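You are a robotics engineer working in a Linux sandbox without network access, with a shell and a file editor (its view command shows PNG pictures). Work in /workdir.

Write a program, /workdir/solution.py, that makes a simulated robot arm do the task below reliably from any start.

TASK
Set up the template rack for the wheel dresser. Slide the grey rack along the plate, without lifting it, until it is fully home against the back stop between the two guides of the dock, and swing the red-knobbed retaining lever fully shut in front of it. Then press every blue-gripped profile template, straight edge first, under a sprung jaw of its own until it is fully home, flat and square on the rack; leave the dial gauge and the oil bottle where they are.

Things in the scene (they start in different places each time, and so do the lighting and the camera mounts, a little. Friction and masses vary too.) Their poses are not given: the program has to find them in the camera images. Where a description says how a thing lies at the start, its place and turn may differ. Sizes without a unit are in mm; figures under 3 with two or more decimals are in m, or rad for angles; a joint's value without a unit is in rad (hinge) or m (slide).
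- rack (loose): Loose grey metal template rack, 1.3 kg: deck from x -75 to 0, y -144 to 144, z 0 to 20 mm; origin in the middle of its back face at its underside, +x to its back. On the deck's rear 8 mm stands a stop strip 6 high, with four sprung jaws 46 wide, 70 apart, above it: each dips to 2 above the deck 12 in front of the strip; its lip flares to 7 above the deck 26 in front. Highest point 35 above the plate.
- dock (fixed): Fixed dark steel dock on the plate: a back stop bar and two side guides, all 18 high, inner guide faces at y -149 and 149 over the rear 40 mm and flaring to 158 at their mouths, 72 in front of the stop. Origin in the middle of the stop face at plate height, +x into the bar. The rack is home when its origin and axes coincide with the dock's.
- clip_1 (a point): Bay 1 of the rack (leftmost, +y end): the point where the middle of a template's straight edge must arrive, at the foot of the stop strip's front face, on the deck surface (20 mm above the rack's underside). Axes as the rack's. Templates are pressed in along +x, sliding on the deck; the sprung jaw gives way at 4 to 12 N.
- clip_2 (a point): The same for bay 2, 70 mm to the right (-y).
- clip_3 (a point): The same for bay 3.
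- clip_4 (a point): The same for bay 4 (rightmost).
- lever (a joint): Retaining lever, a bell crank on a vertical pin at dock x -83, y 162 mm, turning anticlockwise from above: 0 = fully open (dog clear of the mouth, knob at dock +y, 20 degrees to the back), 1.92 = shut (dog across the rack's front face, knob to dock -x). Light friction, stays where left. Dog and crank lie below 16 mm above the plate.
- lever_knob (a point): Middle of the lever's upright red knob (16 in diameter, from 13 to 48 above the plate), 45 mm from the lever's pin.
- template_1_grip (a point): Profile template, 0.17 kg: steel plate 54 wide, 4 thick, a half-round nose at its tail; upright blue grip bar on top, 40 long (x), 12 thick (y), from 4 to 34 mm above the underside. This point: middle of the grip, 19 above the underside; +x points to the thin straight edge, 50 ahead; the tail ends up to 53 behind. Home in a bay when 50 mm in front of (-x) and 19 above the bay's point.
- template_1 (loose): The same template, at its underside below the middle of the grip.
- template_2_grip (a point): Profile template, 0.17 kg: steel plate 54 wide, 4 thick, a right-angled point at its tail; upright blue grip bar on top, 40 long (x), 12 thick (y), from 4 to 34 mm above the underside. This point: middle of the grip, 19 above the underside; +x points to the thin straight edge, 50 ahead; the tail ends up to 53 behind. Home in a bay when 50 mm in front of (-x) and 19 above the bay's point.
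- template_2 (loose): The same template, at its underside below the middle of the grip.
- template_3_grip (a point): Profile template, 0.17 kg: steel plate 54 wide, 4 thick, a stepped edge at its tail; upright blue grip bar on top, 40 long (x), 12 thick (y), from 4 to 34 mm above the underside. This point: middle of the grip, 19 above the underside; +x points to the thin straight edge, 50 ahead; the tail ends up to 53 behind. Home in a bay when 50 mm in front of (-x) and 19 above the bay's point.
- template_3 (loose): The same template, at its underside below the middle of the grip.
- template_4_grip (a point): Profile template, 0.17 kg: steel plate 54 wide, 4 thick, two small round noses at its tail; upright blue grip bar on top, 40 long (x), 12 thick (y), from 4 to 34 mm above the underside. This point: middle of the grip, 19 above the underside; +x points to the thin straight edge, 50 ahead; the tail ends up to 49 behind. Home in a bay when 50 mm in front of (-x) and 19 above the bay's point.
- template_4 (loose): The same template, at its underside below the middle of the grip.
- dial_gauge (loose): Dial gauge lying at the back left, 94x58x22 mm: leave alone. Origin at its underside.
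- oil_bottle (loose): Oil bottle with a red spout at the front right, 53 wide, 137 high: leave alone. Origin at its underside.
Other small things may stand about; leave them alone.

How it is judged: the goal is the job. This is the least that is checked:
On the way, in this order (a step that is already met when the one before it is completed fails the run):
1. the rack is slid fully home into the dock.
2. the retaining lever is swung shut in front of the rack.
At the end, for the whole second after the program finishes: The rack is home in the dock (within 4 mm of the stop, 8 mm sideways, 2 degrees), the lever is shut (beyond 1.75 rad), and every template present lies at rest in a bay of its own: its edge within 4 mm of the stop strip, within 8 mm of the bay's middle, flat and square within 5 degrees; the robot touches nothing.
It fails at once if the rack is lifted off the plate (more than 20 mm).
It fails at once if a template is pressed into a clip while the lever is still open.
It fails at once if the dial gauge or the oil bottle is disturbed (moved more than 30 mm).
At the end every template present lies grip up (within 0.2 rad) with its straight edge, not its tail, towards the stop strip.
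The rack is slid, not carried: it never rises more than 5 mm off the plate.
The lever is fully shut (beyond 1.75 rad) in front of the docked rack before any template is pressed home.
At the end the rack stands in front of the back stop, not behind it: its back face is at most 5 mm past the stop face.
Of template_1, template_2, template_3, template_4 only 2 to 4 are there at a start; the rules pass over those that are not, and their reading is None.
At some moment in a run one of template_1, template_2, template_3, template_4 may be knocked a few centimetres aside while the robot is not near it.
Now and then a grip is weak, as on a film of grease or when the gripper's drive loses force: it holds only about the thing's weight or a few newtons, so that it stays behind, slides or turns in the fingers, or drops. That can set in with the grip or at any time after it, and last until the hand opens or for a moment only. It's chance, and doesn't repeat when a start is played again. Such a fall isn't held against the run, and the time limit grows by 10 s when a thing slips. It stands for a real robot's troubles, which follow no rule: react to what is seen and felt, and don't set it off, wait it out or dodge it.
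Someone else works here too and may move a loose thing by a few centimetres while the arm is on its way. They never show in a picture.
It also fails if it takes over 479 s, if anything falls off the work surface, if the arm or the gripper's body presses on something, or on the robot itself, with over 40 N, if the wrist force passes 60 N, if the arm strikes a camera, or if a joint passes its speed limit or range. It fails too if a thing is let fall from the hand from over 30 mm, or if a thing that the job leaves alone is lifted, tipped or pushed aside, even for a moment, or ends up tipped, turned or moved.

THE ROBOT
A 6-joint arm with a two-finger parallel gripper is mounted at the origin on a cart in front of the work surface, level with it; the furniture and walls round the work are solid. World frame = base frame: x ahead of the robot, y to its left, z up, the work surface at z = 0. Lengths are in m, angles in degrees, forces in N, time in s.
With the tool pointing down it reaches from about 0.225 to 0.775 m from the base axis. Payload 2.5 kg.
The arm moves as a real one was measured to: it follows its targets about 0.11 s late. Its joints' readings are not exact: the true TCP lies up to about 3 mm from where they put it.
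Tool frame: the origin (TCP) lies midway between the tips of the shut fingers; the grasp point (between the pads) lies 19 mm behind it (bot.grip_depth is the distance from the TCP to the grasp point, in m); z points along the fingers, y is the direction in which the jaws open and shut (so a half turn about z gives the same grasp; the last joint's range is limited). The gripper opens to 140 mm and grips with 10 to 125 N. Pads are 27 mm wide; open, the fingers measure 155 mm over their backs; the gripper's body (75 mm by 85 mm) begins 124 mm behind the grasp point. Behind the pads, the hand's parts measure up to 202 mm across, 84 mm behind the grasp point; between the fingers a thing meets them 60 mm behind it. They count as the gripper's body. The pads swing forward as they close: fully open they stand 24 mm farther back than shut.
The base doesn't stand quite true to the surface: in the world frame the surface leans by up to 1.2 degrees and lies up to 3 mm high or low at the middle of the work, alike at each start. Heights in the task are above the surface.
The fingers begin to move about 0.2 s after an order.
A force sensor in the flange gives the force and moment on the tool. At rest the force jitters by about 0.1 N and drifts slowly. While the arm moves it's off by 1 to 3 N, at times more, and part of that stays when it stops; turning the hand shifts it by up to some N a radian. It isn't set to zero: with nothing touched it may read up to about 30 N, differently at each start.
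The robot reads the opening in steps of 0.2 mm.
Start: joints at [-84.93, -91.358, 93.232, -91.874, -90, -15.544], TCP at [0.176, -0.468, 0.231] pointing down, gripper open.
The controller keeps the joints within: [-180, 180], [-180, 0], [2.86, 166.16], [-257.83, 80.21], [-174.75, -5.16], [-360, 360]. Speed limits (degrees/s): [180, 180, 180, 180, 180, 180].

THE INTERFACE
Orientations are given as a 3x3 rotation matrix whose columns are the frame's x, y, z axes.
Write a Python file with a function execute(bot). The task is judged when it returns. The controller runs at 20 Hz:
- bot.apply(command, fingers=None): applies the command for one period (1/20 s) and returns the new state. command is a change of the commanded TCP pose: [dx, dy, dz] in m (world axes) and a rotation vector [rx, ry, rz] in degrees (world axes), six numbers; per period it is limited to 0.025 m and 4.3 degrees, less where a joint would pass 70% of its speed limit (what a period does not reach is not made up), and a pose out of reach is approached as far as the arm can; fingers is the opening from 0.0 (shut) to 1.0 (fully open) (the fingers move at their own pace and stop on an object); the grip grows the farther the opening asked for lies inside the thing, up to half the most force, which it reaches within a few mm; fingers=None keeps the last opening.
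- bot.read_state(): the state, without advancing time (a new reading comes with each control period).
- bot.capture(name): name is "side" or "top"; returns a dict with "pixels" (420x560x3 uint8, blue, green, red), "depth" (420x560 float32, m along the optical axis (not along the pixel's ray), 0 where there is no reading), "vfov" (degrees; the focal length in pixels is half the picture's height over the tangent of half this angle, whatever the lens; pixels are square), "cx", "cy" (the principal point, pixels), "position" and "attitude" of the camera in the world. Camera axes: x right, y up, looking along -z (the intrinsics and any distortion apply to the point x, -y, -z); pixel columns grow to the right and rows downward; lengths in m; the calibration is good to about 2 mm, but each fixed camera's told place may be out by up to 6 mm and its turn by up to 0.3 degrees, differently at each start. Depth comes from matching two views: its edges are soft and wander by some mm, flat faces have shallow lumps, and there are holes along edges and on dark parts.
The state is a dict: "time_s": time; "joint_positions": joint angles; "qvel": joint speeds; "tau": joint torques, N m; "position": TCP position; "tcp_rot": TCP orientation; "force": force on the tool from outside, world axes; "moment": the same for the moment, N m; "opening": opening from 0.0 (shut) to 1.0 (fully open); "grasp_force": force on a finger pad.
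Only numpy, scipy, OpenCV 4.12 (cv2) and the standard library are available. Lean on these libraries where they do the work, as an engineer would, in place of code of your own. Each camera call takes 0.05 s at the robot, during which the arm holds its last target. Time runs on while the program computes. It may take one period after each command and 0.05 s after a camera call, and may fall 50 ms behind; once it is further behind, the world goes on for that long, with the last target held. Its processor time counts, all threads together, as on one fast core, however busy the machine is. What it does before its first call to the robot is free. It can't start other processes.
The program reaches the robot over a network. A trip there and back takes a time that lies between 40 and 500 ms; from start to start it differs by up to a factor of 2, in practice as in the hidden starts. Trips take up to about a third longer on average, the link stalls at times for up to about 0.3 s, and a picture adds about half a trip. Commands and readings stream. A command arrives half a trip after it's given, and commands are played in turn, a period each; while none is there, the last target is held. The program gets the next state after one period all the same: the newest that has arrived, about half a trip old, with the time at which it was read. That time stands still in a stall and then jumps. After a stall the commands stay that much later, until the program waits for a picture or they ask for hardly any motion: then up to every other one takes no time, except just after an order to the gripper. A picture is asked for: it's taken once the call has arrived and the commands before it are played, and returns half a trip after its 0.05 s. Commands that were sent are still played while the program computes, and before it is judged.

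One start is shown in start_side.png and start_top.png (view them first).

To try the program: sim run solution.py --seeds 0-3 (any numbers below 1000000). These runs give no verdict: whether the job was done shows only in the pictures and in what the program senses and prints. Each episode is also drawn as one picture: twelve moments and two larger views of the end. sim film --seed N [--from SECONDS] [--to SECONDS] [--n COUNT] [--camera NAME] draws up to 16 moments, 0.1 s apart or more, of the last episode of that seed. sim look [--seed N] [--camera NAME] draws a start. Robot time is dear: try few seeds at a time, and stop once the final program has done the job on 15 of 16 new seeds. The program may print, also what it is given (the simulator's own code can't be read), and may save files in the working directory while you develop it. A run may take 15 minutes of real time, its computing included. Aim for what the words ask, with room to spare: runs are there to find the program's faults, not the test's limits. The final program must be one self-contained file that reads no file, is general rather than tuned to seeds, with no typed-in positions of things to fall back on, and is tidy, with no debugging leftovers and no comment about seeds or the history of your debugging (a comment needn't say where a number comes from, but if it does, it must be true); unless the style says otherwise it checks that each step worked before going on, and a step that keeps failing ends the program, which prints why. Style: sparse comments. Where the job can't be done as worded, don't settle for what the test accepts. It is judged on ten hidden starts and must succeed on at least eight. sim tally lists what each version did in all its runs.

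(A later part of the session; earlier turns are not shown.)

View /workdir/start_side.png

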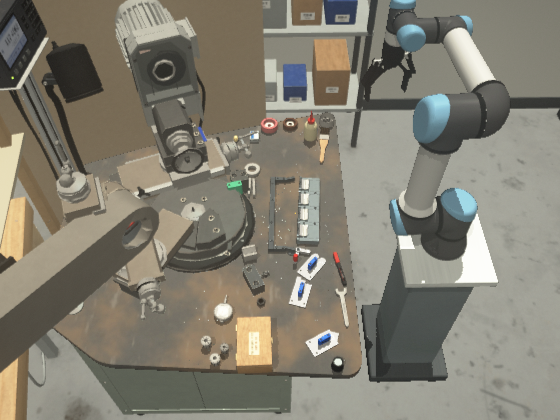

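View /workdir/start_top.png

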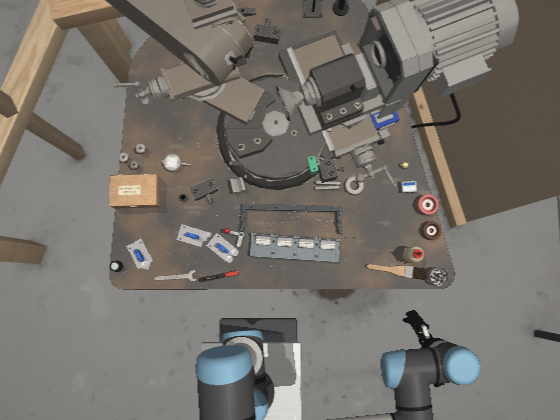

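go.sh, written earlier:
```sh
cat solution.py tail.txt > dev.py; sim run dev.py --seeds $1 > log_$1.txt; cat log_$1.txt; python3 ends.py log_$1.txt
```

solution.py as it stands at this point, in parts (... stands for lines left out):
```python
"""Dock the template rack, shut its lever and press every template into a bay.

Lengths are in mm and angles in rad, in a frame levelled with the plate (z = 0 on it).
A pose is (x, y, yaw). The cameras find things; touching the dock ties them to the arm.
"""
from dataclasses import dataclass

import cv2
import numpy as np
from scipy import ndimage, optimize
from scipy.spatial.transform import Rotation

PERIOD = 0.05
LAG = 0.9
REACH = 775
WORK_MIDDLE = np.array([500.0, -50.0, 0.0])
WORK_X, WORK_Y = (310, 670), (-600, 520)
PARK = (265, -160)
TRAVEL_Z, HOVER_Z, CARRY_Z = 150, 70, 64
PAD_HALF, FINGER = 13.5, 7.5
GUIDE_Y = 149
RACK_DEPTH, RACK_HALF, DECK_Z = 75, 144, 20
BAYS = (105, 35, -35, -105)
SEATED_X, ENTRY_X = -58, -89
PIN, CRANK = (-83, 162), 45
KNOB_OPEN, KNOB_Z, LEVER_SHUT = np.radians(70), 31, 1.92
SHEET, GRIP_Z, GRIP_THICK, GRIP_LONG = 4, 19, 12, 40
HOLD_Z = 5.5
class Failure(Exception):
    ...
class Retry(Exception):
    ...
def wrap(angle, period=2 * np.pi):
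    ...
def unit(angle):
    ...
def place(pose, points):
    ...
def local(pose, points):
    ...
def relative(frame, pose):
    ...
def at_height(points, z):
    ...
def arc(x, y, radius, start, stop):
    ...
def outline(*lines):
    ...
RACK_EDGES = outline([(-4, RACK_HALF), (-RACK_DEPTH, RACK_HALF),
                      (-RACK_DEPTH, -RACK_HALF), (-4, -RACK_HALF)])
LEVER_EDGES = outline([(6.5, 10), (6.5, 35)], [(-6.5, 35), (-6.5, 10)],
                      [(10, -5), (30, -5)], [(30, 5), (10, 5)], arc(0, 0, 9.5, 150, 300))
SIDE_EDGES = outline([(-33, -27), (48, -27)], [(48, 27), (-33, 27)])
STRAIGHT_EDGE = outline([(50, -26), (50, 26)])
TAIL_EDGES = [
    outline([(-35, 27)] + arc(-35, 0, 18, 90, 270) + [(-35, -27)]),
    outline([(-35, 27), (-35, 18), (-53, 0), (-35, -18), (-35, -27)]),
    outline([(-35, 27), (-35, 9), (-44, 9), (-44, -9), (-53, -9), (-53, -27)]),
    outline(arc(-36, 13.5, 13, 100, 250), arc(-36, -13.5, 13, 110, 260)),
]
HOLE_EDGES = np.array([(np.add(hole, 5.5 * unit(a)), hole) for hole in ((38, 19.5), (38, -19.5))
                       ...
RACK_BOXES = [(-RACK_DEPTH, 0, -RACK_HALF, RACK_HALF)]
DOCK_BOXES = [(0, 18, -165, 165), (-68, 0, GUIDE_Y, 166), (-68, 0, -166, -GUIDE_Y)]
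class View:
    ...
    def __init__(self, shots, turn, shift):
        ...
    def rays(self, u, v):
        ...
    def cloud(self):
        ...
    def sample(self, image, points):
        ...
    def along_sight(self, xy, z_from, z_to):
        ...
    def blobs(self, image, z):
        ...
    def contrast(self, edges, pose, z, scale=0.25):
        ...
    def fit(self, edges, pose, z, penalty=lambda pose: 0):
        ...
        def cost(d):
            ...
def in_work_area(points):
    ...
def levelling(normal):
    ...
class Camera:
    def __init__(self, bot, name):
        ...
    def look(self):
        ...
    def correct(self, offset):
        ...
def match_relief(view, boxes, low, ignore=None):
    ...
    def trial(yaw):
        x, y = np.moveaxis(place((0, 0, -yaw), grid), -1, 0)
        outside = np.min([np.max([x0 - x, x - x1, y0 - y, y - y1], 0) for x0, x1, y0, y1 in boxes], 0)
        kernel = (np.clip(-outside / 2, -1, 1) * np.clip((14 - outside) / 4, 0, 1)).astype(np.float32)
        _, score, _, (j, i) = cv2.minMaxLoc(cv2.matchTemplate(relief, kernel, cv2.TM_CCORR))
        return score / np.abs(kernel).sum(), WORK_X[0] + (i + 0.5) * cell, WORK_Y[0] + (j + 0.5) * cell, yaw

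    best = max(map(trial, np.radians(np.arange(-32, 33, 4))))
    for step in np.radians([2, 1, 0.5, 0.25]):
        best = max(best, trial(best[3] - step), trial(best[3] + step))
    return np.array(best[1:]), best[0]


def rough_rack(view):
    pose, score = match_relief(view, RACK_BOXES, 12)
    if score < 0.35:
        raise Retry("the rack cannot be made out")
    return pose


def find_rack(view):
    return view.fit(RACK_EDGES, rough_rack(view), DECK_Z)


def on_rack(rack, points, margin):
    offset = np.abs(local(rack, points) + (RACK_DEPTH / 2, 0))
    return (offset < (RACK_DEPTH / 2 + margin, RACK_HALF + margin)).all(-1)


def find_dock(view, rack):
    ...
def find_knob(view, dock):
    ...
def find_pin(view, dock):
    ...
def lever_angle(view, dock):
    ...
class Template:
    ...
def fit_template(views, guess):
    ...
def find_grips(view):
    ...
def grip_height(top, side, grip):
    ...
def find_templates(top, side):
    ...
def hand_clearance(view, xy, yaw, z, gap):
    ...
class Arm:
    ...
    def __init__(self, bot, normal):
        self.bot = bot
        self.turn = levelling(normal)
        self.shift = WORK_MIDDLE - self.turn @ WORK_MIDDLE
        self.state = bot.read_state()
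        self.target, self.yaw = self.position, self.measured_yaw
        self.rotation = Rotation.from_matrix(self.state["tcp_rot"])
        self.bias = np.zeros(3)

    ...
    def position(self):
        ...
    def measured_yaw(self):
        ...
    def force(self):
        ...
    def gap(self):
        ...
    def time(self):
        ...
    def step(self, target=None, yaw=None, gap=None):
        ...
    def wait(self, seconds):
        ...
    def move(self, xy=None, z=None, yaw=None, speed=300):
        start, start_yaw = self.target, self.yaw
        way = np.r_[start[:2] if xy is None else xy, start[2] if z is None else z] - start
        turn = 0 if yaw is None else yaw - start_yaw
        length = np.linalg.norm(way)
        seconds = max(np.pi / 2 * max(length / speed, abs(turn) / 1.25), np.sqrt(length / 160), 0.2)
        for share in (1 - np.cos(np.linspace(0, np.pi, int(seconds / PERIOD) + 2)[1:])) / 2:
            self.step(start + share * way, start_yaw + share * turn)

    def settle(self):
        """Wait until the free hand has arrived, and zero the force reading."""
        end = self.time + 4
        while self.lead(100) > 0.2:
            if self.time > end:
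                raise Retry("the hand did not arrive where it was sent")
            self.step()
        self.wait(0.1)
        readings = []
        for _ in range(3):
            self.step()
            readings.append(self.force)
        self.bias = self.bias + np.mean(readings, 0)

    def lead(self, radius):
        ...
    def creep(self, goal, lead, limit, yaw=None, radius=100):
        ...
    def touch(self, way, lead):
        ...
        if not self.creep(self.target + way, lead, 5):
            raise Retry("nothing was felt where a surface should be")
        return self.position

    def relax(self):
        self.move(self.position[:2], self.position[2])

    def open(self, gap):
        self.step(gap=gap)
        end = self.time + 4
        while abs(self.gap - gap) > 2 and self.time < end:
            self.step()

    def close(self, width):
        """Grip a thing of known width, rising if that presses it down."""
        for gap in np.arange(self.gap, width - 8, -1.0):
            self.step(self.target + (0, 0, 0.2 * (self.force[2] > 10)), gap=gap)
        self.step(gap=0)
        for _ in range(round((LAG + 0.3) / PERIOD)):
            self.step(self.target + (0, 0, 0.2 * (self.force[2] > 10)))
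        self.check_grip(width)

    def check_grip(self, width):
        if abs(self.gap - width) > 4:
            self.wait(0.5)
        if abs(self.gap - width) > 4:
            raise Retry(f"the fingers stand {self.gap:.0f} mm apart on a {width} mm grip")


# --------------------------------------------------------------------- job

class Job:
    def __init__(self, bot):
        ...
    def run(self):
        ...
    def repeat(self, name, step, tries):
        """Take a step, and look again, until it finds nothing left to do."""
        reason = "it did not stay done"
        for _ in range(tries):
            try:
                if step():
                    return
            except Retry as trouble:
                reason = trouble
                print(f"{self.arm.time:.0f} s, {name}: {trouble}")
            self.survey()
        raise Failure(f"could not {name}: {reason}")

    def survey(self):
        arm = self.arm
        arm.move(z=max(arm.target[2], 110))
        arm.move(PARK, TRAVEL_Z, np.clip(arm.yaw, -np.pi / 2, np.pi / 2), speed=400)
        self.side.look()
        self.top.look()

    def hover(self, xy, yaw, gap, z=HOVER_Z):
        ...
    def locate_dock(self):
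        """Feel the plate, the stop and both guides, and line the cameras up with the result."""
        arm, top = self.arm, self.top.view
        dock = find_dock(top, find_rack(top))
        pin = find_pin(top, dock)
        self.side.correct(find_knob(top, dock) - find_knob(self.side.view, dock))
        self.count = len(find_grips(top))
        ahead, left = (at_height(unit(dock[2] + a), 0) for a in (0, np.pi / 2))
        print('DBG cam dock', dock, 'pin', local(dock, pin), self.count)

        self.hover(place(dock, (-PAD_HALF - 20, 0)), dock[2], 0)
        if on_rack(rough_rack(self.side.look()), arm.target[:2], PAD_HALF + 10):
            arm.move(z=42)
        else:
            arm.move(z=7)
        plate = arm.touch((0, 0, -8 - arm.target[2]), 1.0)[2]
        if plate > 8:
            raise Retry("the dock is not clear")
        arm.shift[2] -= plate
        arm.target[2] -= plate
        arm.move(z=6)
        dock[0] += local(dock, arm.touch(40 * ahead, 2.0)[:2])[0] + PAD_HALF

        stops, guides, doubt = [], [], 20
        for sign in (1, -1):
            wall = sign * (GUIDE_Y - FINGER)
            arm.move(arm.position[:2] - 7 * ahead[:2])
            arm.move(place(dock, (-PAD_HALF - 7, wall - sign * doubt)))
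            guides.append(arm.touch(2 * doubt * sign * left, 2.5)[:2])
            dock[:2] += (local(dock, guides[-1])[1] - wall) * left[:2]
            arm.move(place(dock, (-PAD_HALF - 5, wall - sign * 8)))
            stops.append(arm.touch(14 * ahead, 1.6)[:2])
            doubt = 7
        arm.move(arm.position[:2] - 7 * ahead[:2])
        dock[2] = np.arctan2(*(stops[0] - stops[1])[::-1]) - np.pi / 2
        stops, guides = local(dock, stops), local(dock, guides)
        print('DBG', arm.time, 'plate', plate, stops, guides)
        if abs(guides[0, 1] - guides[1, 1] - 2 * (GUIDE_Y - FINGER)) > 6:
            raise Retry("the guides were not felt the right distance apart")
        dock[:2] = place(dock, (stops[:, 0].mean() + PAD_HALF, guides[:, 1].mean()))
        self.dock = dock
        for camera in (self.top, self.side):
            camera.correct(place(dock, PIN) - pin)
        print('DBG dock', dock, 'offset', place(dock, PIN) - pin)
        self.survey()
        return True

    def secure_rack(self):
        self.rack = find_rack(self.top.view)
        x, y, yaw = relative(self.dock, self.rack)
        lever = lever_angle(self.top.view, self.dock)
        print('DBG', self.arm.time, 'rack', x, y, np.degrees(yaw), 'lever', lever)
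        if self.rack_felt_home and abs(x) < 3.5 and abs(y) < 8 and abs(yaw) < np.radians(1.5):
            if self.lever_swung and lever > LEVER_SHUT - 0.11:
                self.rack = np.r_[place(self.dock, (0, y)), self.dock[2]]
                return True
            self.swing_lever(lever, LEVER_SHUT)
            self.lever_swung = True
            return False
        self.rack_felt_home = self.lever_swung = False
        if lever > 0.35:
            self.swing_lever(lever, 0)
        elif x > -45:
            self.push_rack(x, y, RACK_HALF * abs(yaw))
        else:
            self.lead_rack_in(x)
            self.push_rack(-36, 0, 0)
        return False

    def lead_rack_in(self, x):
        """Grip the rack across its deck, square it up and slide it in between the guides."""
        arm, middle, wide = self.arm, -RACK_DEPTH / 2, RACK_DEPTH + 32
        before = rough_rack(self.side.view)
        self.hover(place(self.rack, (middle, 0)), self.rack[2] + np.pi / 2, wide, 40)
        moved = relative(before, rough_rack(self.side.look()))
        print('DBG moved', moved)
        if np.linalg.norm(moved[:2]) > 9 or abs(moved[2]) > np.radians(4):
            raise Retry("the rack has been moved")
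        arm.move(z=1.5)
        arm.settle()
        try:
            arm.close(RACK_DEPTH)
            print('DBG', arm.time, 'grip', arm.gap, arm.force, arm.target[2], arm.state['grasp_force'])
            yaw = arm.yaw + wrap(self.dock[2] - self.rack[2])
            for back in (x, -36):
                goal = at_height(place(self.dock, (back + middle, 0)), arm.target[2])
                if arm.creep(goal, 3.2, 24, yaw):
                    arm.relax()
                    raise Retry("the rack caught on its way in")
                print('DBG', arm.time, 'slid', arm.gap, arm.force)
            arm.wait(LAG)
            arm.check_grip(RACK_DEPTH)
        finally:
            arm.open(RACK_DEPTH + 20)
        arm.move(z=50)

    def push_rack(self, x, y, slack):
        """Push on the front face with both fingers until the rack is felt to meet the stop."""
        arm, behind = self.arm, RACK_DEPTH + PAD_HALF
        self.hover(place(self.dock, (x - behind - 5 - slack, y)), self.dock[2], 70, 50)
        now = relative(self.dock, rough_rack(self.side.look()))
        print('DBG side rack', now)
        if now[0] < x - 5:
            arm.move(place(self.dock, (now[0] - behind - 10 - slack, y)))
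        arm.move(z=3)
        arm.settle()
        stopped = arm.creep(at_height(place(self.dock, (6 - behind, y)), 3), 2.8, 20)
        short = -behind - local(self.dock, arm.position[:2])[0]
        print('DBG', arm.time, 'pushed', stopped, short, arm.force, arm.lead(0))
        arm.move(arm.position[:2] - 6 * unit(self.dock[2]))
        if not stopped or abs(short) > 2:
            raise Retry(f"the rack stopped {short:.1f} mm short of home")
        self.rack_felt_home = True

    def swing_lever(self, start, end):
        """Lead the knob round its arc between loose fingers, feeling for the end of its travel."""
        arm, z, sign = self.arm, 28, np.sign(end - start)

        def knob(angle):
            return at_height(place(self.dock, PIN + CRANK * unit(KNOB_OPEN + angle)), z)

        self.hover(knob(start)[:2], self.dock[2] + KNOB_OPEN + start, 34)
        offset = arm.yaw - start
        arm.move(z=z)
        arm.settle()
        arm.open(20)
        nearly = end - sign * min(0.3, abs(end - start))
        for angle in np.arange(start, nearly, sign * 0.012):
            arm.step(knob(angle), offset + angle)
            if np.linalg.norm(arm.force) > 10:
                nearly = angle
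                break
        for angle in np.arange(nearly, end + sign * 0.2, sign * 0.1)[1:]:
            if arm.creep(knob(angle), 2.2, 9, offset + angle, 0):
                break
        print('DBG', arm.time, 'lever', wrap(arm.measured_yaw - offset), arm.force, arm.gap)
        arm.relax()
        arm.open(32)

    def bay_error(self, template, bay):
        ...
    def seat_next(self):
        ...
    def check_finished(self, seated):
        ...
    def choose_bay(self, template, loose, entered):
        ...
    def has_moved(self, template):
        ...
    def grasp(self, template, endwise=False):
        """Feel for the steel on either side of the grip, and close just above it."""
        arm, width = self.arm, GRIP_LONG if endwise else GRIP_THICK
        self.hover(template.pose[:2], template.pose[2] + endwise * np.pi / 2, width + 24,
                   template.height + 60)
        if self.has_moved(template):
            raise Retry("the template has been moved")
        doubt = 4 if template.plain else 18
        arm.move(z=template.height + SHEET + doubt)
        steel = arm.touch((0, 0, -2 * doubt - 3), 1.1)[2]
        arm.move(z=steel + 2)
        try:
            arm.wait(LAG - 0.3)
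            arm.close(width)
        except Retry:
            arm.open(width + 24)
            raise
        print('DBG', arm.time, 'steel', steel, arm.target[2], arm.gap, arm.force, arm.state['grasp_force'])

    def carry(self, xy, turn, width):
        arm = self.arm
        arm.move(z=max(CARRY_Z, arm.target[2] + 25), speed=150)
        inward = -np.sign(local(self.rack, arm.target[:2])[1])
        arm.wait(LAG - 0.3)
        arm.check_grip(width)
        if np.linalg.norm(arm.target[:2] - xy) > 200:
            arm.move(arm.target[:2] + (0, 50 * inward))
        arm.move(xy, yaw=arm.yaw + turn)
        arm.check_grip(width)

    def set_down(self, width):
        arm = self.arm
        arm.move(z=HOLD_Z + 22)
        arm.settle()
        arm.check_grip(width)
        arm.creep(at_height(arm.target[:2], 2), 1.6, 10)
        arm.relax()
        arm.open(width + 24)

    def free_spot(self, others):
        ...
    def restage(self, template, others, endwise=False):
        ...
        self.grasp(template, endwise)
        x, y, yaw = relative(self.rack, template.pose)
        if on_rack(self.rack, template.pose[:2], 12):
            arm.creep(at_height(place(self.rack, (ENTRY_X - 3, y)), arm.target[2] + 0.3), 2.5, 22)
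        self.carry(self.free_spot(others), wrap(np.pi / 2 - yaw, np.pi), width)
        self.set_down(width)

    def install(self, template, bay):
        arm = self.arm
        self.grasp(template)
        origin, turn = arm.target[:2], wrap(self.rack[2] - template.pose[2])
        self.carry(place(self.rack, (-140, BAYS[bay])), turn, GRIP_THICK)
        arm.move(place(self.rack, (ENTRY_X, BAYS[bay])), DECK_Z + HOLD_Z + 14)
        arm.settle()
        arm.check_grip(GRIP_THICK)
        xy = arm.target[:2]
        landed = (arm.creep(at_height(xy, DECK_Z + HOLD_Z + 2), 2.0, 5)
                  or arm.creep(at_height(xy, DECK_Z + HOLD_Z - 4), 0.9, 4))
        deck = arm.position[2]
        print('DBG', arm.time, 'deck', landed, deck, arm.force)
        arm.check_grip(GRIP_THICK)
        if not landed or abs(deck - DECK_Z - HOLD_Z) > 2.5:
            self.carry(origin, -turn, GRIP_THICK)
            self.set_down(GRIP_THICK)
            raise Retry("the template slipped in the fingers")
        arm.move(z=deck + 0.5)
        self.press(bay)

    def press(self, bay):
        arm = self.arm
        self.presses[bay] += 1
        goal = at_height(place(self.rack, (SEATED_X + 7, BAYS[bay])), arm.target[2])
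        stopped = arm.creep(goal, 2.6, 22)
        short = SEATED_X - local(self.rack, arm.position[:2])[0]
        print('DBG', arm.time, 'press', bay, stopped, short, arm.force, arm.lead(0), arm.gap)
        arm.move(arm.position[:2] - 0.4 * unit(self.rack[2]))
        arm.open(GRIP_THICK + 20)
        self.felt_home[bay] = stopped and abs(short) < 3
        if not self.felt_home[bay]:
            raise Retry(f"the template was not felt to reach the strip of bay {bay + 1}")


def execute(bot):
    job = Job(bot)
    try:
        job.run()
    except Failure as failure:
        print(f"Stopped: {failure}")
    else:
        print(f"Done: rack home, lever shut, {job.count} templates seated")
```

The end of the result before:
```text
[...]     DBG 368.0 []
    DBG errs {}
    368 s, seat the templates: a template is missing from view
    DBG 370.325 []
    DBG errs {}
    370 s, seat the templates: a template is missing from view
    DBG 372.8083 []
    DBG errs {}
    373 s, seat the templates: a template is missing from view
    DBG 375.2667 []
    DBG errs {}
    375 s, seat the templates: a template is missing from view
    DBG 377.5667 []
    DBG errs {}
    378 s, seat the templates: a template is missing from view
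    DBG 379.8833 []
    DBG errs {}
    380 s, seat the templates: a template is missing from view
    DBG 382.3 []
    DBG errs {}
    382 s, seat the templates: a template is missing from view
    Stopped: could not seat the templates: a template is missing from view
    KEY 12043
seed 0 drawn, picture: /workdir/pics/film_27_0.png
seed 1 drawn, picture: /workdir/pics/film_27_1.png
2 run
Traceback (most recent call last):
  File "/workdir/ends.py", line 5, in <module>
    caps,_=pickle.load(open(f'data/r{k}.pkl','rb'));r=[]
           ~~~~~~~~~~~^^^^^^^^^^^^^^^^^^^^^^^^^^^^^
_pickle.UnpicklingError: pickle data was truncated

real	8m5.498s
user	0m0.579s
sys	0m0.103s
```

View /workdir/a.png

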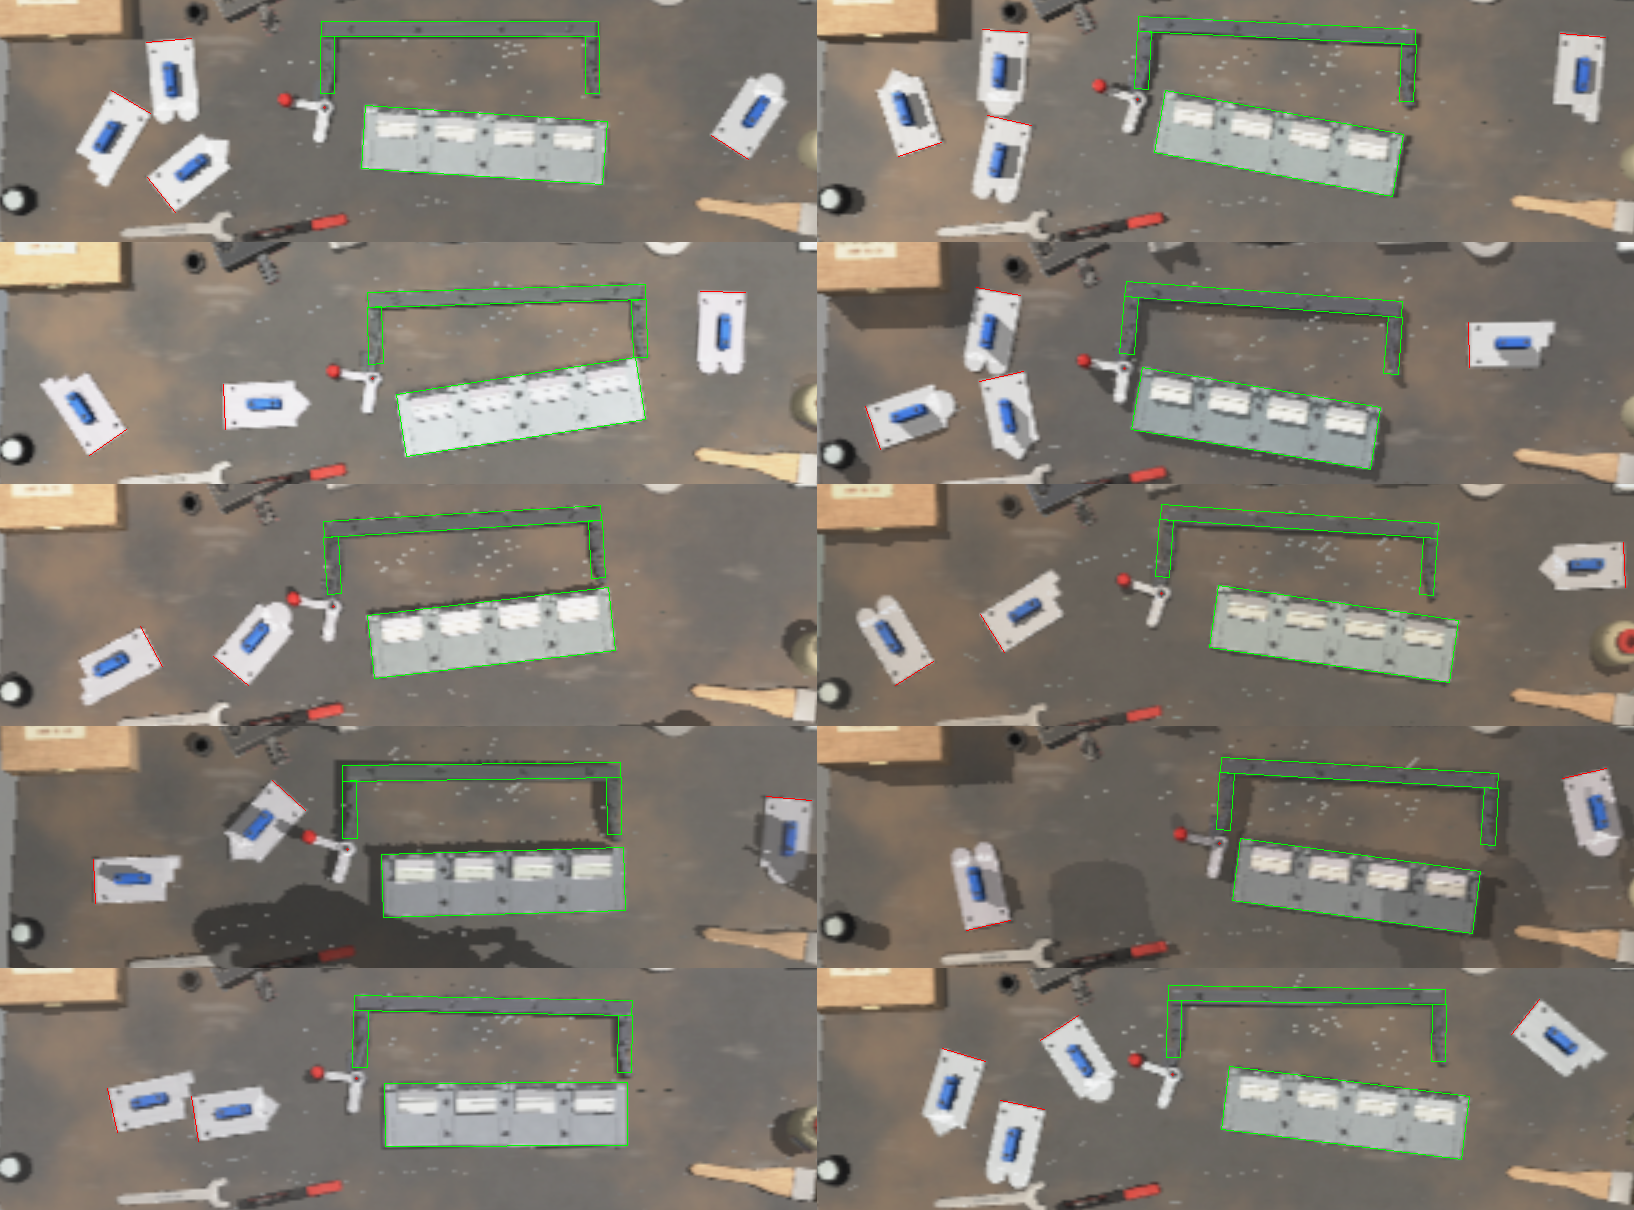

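```bash
cd /workdir; rm data/r*.pkl; cat > p.py <<'E'
s=open('solution.py').read()
def R(a,b):
    global s
    assert s.count(a)==1,(s.count(a),a)
    s=s.replace(a,b)
def save(): open('solution.py','w').write(s)
E
cat > p1.py <<'E'
from p import *
R('''def rough_rack(view):
    pose, score = match_relief(view, RACK_BOXES, 12)
    if score < 0.35:''','''def rough_rack(view, dock=None):
    ignore = None if dock is None else lambda points: outside(DOCK_BOXES, dock, points) < 3
    pose, score = match_relief(view, RACK_BOXES, 12, ignore)
    if score < 0.25:''')
R('''def find_rack(view):
    return view.fit(RACK_EDGES, rough_rack(view), DECK_Z)
''','''def find_rack(view, dock=None):
    guesses = [rough_rack(view, dock)] + ([] if dock is None else [dock])
    return max((view.fit(RACK_EDGES, guess, DECK_Z) for guess in guesses),
               key=lambda pose: view.contrast(RACK_EDGES, pose, DECK_Z))
''')
R('''    offset = np.abs(local(rack, points) + (RACK_DEPTH / 2, 0))
    return (offset < (RACK_DEPTH / 2 + margin, RACK_HALF + margin)).all(-1)
''','''    return outside(RACK_BOXES, rack, points) < margin
''')
R('''def arc(x''','''def outside(boxes, pose, points):
    """How far points lie outside a footprint of boxes (x0, x1, y0, y1); negative inside."""
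    x, y = np.moveaxis(local(pose, points), -1, 0)
    return np.min([np.max([x0 - x, x - x1, y0 - y, y - y1], 0) for x0, x1, y0, y1 in boxes], 0)


def arc(x''')
R('''        x, y = np.moveaxis(place((0, 0, -yaw), grid), -1, 0)
        outside = np.min([np.max([x0 - x, x - x1, y0 - y, y - y1], 0) for x0, x1, y0, y1 in boxes], 0)
        kernel = (np.clip(-outside / 2, -1, 1) * np.clip((14 - outside) / 4, 0, 1)).astype(np.float32)
''','''        off = outside(boxes, (0, 0, yaw), grid)
        kernel = (np.clip(-off / 2, -1, 1) * np.clip((14 - off) / 4, 0, 1)).astype(np.float32)
''')
R('''        self.target, self.yaw = self.position, self.measured_yaw
        self.rotation = Rotation.from_matrix(self.state["tcp_rot"])
        self.bias = np.zeros(3)
''','''        self.bias, self.yaw = np.zeros(3), 0
        self.sync()

    def sync(self):
        """Take the pose of the free, resting hand as its target: clipped commands are not made up."""
        self.target = self.position
        self.yaw += wrap(self.measured_yaw - self.yaw)
        self.rotation = Rotation.from_matrix(self.state["tcp_rot"])
''')
R('''        seconds = max(np.pi / 2 * max(length / speed, abs(turn) / 1.25), np.sqrt(length / 160), 0.2)
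''','''        nearest = np.linalg.norm(np.linspace(start, start + way)[:, :2], axis=1).min()
        wrist = abs(turn) + 1.2 * np.linalg.norm(way[:2]) / nearest
        seconds = max(np.pi / 2 * max(length / speed, abs(turn) / 1.3, wrist / 1.9),
                      np.sqrt(length / 160), 0.2)
''')
R('''        end = self.time + 4
        while self.lead(100) > 0.2:
            if self.time > end:
                raise Retry("the hand did not arrive where it was sent")
            self.step()
''','''        end = self.time + 2.5
        while self.lead(100) > 0.2:
            if np.linalg.norm(self.force) > 25 and self.time > end - 2:
                raise Retry("the hand met something unexpected")
            if self.time > end:
                raise Retry("the hand did not arrive where it was sent")
            self.step()
''')
R('''    def close(self, width):
        """Grip a thing of known width, rising if that presses it down."""
        for gap in np.arange(self.gap, width - 8, -1.0):
            self.step(self.target + (0, 0, 0.2 * (self.force[2] > 10)), gap=gap)
        self.step(gap=0)
        for _ in range(round((LAG + 0.3) / PERIOD)):
            self.step(self.target + (0, 0, 0.2 * (self.force[2] > 10)))
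        self.check_grip(width)

    def check_grip(self, width):
        if abs(self.gap - width) > 4:
            self.wait(0.5)
        if abs(self.gap - width) > 4:
''','''    def close(self, width, give=0):
        """Grip a thing of known width, rising by `give` each period while that presses it down."""
        for gap in np.r_[np.arange(self.gap, width - 8, -1.5), np.zeros(round(LAG / PERIOD))]:
            self.step(self.target + (0, 0, give * (self.force[2] > 12)), gap=gap)
        end = self.time + 0.8
        while self.state["grasp_force"] < 30:
            if self.time > end:
                raise Retry("the fingers took no firm hold")
            self.step()
        self.check_grip(width)

    def holds(self, width):
        return -5.5 < self.gap - width < 3

    def check_grip(self, width):
        if not self.holds(width):
            self.wait(0.5)
        if not self.holds(width):
''')
R('''        self.side.look()
        self.top.look()
''','''        arm.wait(0.1)
        self.side.look()
        self.top.look()
        arm.step()
        print('DBG sync', arm.lead(100)) if arm.lead(100) > .1 else 0
        if np.abs(arm.state["qvel"]).max() < 0.3:
            arm.sync()
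''')
R('''                print(f"{self.arm.time:.0f} s, {name}: {trouble}")
''','''                print(f"{self.arm.time:.0f} s, {name}: {trouble}")
                troubles += 1
                if troubles > 3:
                    break
''')
R('''                    return
            except''','''                    return
                troubles = 0
            except''')
R('''        reason = "it did not stay done"
''','''        reason, troubles = "it did not stay done", 0
''')
R("self.rack = find_rack(self.top.view)","self.rack = find_rack(self.top.view, self.dock)")
R("rough_rack(self.side.view)","rough_rack(self.side.view, self.dock)")
R("relative(before, rough_rack(self.side.look()))","relative(before, rough_rack(self.side.look(), self.dock))")
R("relative(self.dock, rough_rack(self.side.look()))","relative(self.dock, rough_rack(self.side.look(), self.dock))")
R("if np.linalg.norm(moved[:2]) > 9 or abs(moved[2]) > np.radians(4):","if (np.abs(moved) > (8, 15, np.radians(4))).any():")
R('''            print('DBG', arm.time, 'grip',''','''            print('DBG', arm.force)
            arm.bear_down(2)
            print('DBG', arm.time, 'grip',''')
R('''    def open(self, gap):''','''    def bear_down(self, force):
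        """Leave a gripped thing's whole weight on its support, and a little more."""
        self.wait(0.3)
        for _ in range(4):
            excess = self.force[2] - force
            if abs(excess) < 2.5:
                break
            self.move(z=self.target[2] + excess / STIFFNESS)
            self.wait(LAG)

    def open(self, gap):''')
R('LAG = 0.9\n','LAG = 0.9\nSTIFFNESS = 20  # N/mm, vertically\n')
R('''        nearly = end - sign * min(0.3, abs(end - start))
        for angle in np.arange(start, nearly, sign * 0.012):''','''        nearly = end - sign * min(0.18, abs(end - start))
        for angle in np.arange(start, nearly, sign * 0.014):''')
R("end + sign * 0.2, sign * 0.1)[1:]","end + sign * 0.25, sign * 0.1)[1:]")
R("arm.creep(knob(angle), 2.2, 9,","arm.creep(knob(angle), 2.4, 7,")
R("            arm.close(width)\n","            arm.close(width, 0 if template.plain else 0.2)\n")
R('''        arm.move(z=HOLD_Z + 22)
        arm.settle()
        arm.check_grip(width)
''','''        arm.move(z=HOLD_Z + 22)
        with suppress(Retry):
            arm.settle()
''')
R("from dataclasses","from contextlib import suppress\nfrom dataclasses")
import p
a=p.s.index("    def install("); b=p.s.index("    def press(")
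p.s=p.s[:a]+'''    def install(self, template, bay, others):
        arm = self.arm
        self.grasp(template)
        self.carry(place(self.rack, (-140, BAYS[bay])), wrap(self.rack[2] - template.pose[2]), GRIP_THICK)
        try:
            self.land(bay)
        except Retry:
            if arm.holds(GRIP_THICK):
                self.carry(self.free_spot(others), np.copysign(np.pi / 2, -arm.yaw), GRIP_THICK)
                self.set_down(GRIP_THICK)
            raise
        self.press(bay)

    def land(self, bay):
        """Feel for the deck in front of a jaw; meeting it at the wrong height betrays a slip."""
        arm, xy, z = self.arm, place(self.rack, (ENTRY_X, BAYS[bay])), DECK_Z + HOLD_Z
        arm.move(xy, z + 22)
        arm.move(z=z + 12, speed=15)
        arm.settle()
        arm.check_grip(GRIP_THICK)
        landed = arm.creep(at_height(xy, z + 2), 2.0, 5) or arm.creep(at_height(xy, z - 4), 0.9, 4)
        deck = arm.position[2]
        print('DBG', arm.time, 'deck', landed, deck, arm.force)
        arm.check_grip(GRIP_THICK)
        if not landed or abs(deck - z) > 2.5:
            raise Retry("the template slipped in the fingers")
        arm.move(z=deck + 0.5)

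'''+p.s[b:]
R('''        arm.check_grip(width)
        if np.linalg.norm(arm.target[:2] - xy) > 200:
            arm.move(arm.target[:2] + (0, 50 * inward))
        arm.move(xy, yaw=arm.yaw + turn)
        arm.check_grip(width)
''','''        self.check_load(width)
        if np.linalg.norm(arm.target[:2] - xy) > 200:
            arm.move(arm.target[:2] + (0, 50 * inward))
        arm.move(xy, yaw=arm.yaw + turn)
        self.check_load(width)

    def check_load(self, width):
        if self.arm.gap < width - 6:
            raise Retry("the template slipped out of the fingers")
''')
R('''            if np.linalg.norm(self.force) > 25 and self.time > end - 2:
                raise Retry("the hand met something unexpected")
''','')
R('''        print(f"Stopped: {failure}")''','''        job.arm.move(z=TRAVEL_Z)
        print(f"Stopped: {failure}")''')
save()
E
python3 p1.py; sed -i "s/pickle.dump((caps,states)/pickle.dump(([(n,t,{**c,'depth':(c['depth']*1e4).astype('u2')}) for n,t,c in caps[-24:]],[np.r_[s['time_s'],s['position'],s['force'],s['opening'],s['grasp_force']] for s in states])/" tail.txt; time bash go.sh 0-1
```

View /workdir/a.png

```text
seed 0: stopped at 122.43 s: the program stopped with an error, or used up its computing time (122.43 s, 1.13 s of it while the program computed)
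  peaks (forces smoothed over 0.04 s; joint_speed as a share of its limit): {'wrist_N': 31.51, 'joint_speed': 0.39}; upsets: ['template_1 knocked at 46.3 s']
  printed:
    Traceback (most recent call last):
      File "/workdir/dev.py", line 903, in execute
        try: _execute(W())
             ~~~~~~~~^^^^^
      File "/workdir/dev.py", line 884, in execute
        job.run()
        ~~~~~~~^^
      File "/workdir/dev.py", line 527, in run
        self.repeat("seat the templates", self.seat_next, self.count + 10)
        ~~~~~~~~~~~^^^^^^^^^^^^^^^^^^^^^^^^^^^^^^^^^^^^^^^^^^^^^^^^^^^^^^^
      File "/workdir/dev.py", line 534, in repeat
        if step():
           ~~~~^^
      File "/workdir/dev.py", line 754, in seat_next
        self.install(template, self.choose_bay(template, loose, entered))
        ~~~~~~~~~~~~^^^^^^^^^^^^^^^^^^^^^^^^^^^^^^^^^^^^^^^^^^^^^^^^^^^^^
    TypeError: Job.install() missing 1 required positional argument: 'others'
    DBG cam dock [595. -91.   0.] pin [-84.09 161.15] 4
    DBG 41.925 plate 4.128067764106918 [[ -13.52  135.18]
     [ -13.52 -133.35]] [[ -18.6   143.22]
     [ -22.37 -141.22]]
    DBG dock [593.18 -91.63   0.01] offset [-2.87 -0.89]
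    DBG 45.5583 rack -93.4054136537227 -30.46186991641316 -4.603789083314288 lever 0.17618775356576766
    DBG moved [-0.39  5.99 -0.02]
    DBG [ 0.48  2.68 13.95]
    DBG 54.5417 grip 72.20999999999998 [ 4.65 -0.27  1.69] 2.1026690784628124 63.54843496140461
    DBG 61.35 slid 72.20999999999998 [ 2.03 -5.15  3.29]
    DBG 73.5917 slid 72.20999999999998 [-5.73 -1.    8.05]
    DBG side rack [-34.19  -0.92   0.02]
    DBG 92.6833 pushed True -0.325398828182756 [-26.86  -0.83  17.1 ] 2.592861812503126
    DBG 96.4417 rack 0.5360080829209475 -1.8632240197097765 -0.6056353889482814 lever 0.1761779755983781
    DBG 116.4833 lever 2.0124825208930854 [18.51 14.58 -0.62] 20.086
    DBG 122.25 rack 0.5321984713197109 -1.8043734165597085 -0.6068458483835534 lever 1.904157066873414
    DBG 122.25 [([-48.87, 345.84, 0.08], 0, True), ([-115.74, 422.64, -0.54], 0, True), ([-146.58, -341.27, 2.53], 0, True), ([-153.38, 322.53, 2.24], 0, True)]
    DBG errs {}
    DBG room [np.float64(40.88439355842385), np.float64(21.945286648532665)]
    KEY 14485
seed 1: stopped at 139.70 s: the program stopped with an error, or used up its computing time (139.7 s, 1.1 s of it while the program computed)
  peaks (forces smoothed over 0.04 s; joint_speed as a share of its limit): {'wrist_N': 30.02, 'joint_speed': 0.51}; upsets: ['template_3 knocked at 39.6 s']
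  printed:
    Traceback (most recent call last):
      File "/workdir/dev.py", line 903, in execute
        try: _execute(W())
             ~~~~~~~~^^^^^
      File "/workdir/dev.py", line 884, in execute
        job.run()
        ~~~~~~~^^
      File "/workdir/dev.py", line 527, in run
        self.repeat("seat the templates", self.seat_next, self.count + 10)
        ~~~~~~~~~~~^^^^^^^^^^^^^^^^^^^^^^^^^^^^^^^^^^^^^^^^^^^^^^^^^^^^^^^
      File "/workdir/dev.py", line 534, in repeat
        if step():
           ~~~~^^
      File "/workdir/dev.py", line 754, in seat_next
        self.install(template, self.choose_bay(template, loose, entered))
        ~~~~~~~~~~~~^^^^^^^^^^^^^^^^^^^^^^^^^^^^^^^^^^^^^^^^^^^^^^^^^^^^^
    TypeError: Job.install() missing 1 required positional argument: 'others'
    DBG cam dock [581.   -59.     0.06] pin [-82.23 160.39] 4
    DBG 49.9 plate 4.088271447561409 [[ -13.49  134.99]
     [ -13.49 -133.5 ]] [[ -20.28  142.99]
     [ -20.71 -141.47]]
    DBG dock [588.03 -69.17   0.06] offset [ 5.93 -8.76]
    DBG 54.1 rack -92.25620258069547 -28.894460921730023 -1.4982094322930795 lever 0.14332651516547656
    DBG moved [ 0.24  6.   -0.03]
    DBG [-4.39  2.12 13.82]
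    DBG 65.0583 grip 72.20999999999998 [ 0.25 -0.13  2.77] 1.9553053564131986 64.09302634710912
    DBG 72.775 slid 72.20999999999998 [ 0.64 -3.32  1.16]
    DBG 88.8333 slid 72.20999999999998 [-4.29  0.54  4.27]
    DBG side rack [-35.2   -1.63   0.  ]
    DBG 110.5583 pushed True -0.19082906695211932 [-22.25  -1.62  13.8 ] 2.7215691364392947
    DBG 114.9917 rack 0.42693216238810033 -0.4651228931380312 -0.008741853126933383 lever 0.1435597269800004
    DBG 132.95 lever 2.0378949889924156 [-2.42  7.82  0.38] 20.086
    DBG 139.425 rack 0.624564843222544 -0.6690685708067546 -0.21298563134474402 lever 1.9143873778105949
    DBG 139.425 [([-40.03, 326.42, -1.99], 0, True), ([-102.6, -338.63, 1.2], 0, True), ([-98.42, 455.37, -1.87], 0, True), ([-163.28, 305.28, -1.36], 0, True)]
    DBG errs {}
    DBG room [np.float64(50.20434518343971), np.float64(27.214869774965948)]
    KEY 12043
seed 0 drawn, picture: /workdir/pics/film_29_0.png
seed 1 drawn, picture: /workdir/pics/film_29_1.png
2 run

real	2m42.592s
user	0m0.687s
sys	0m0.088s
```

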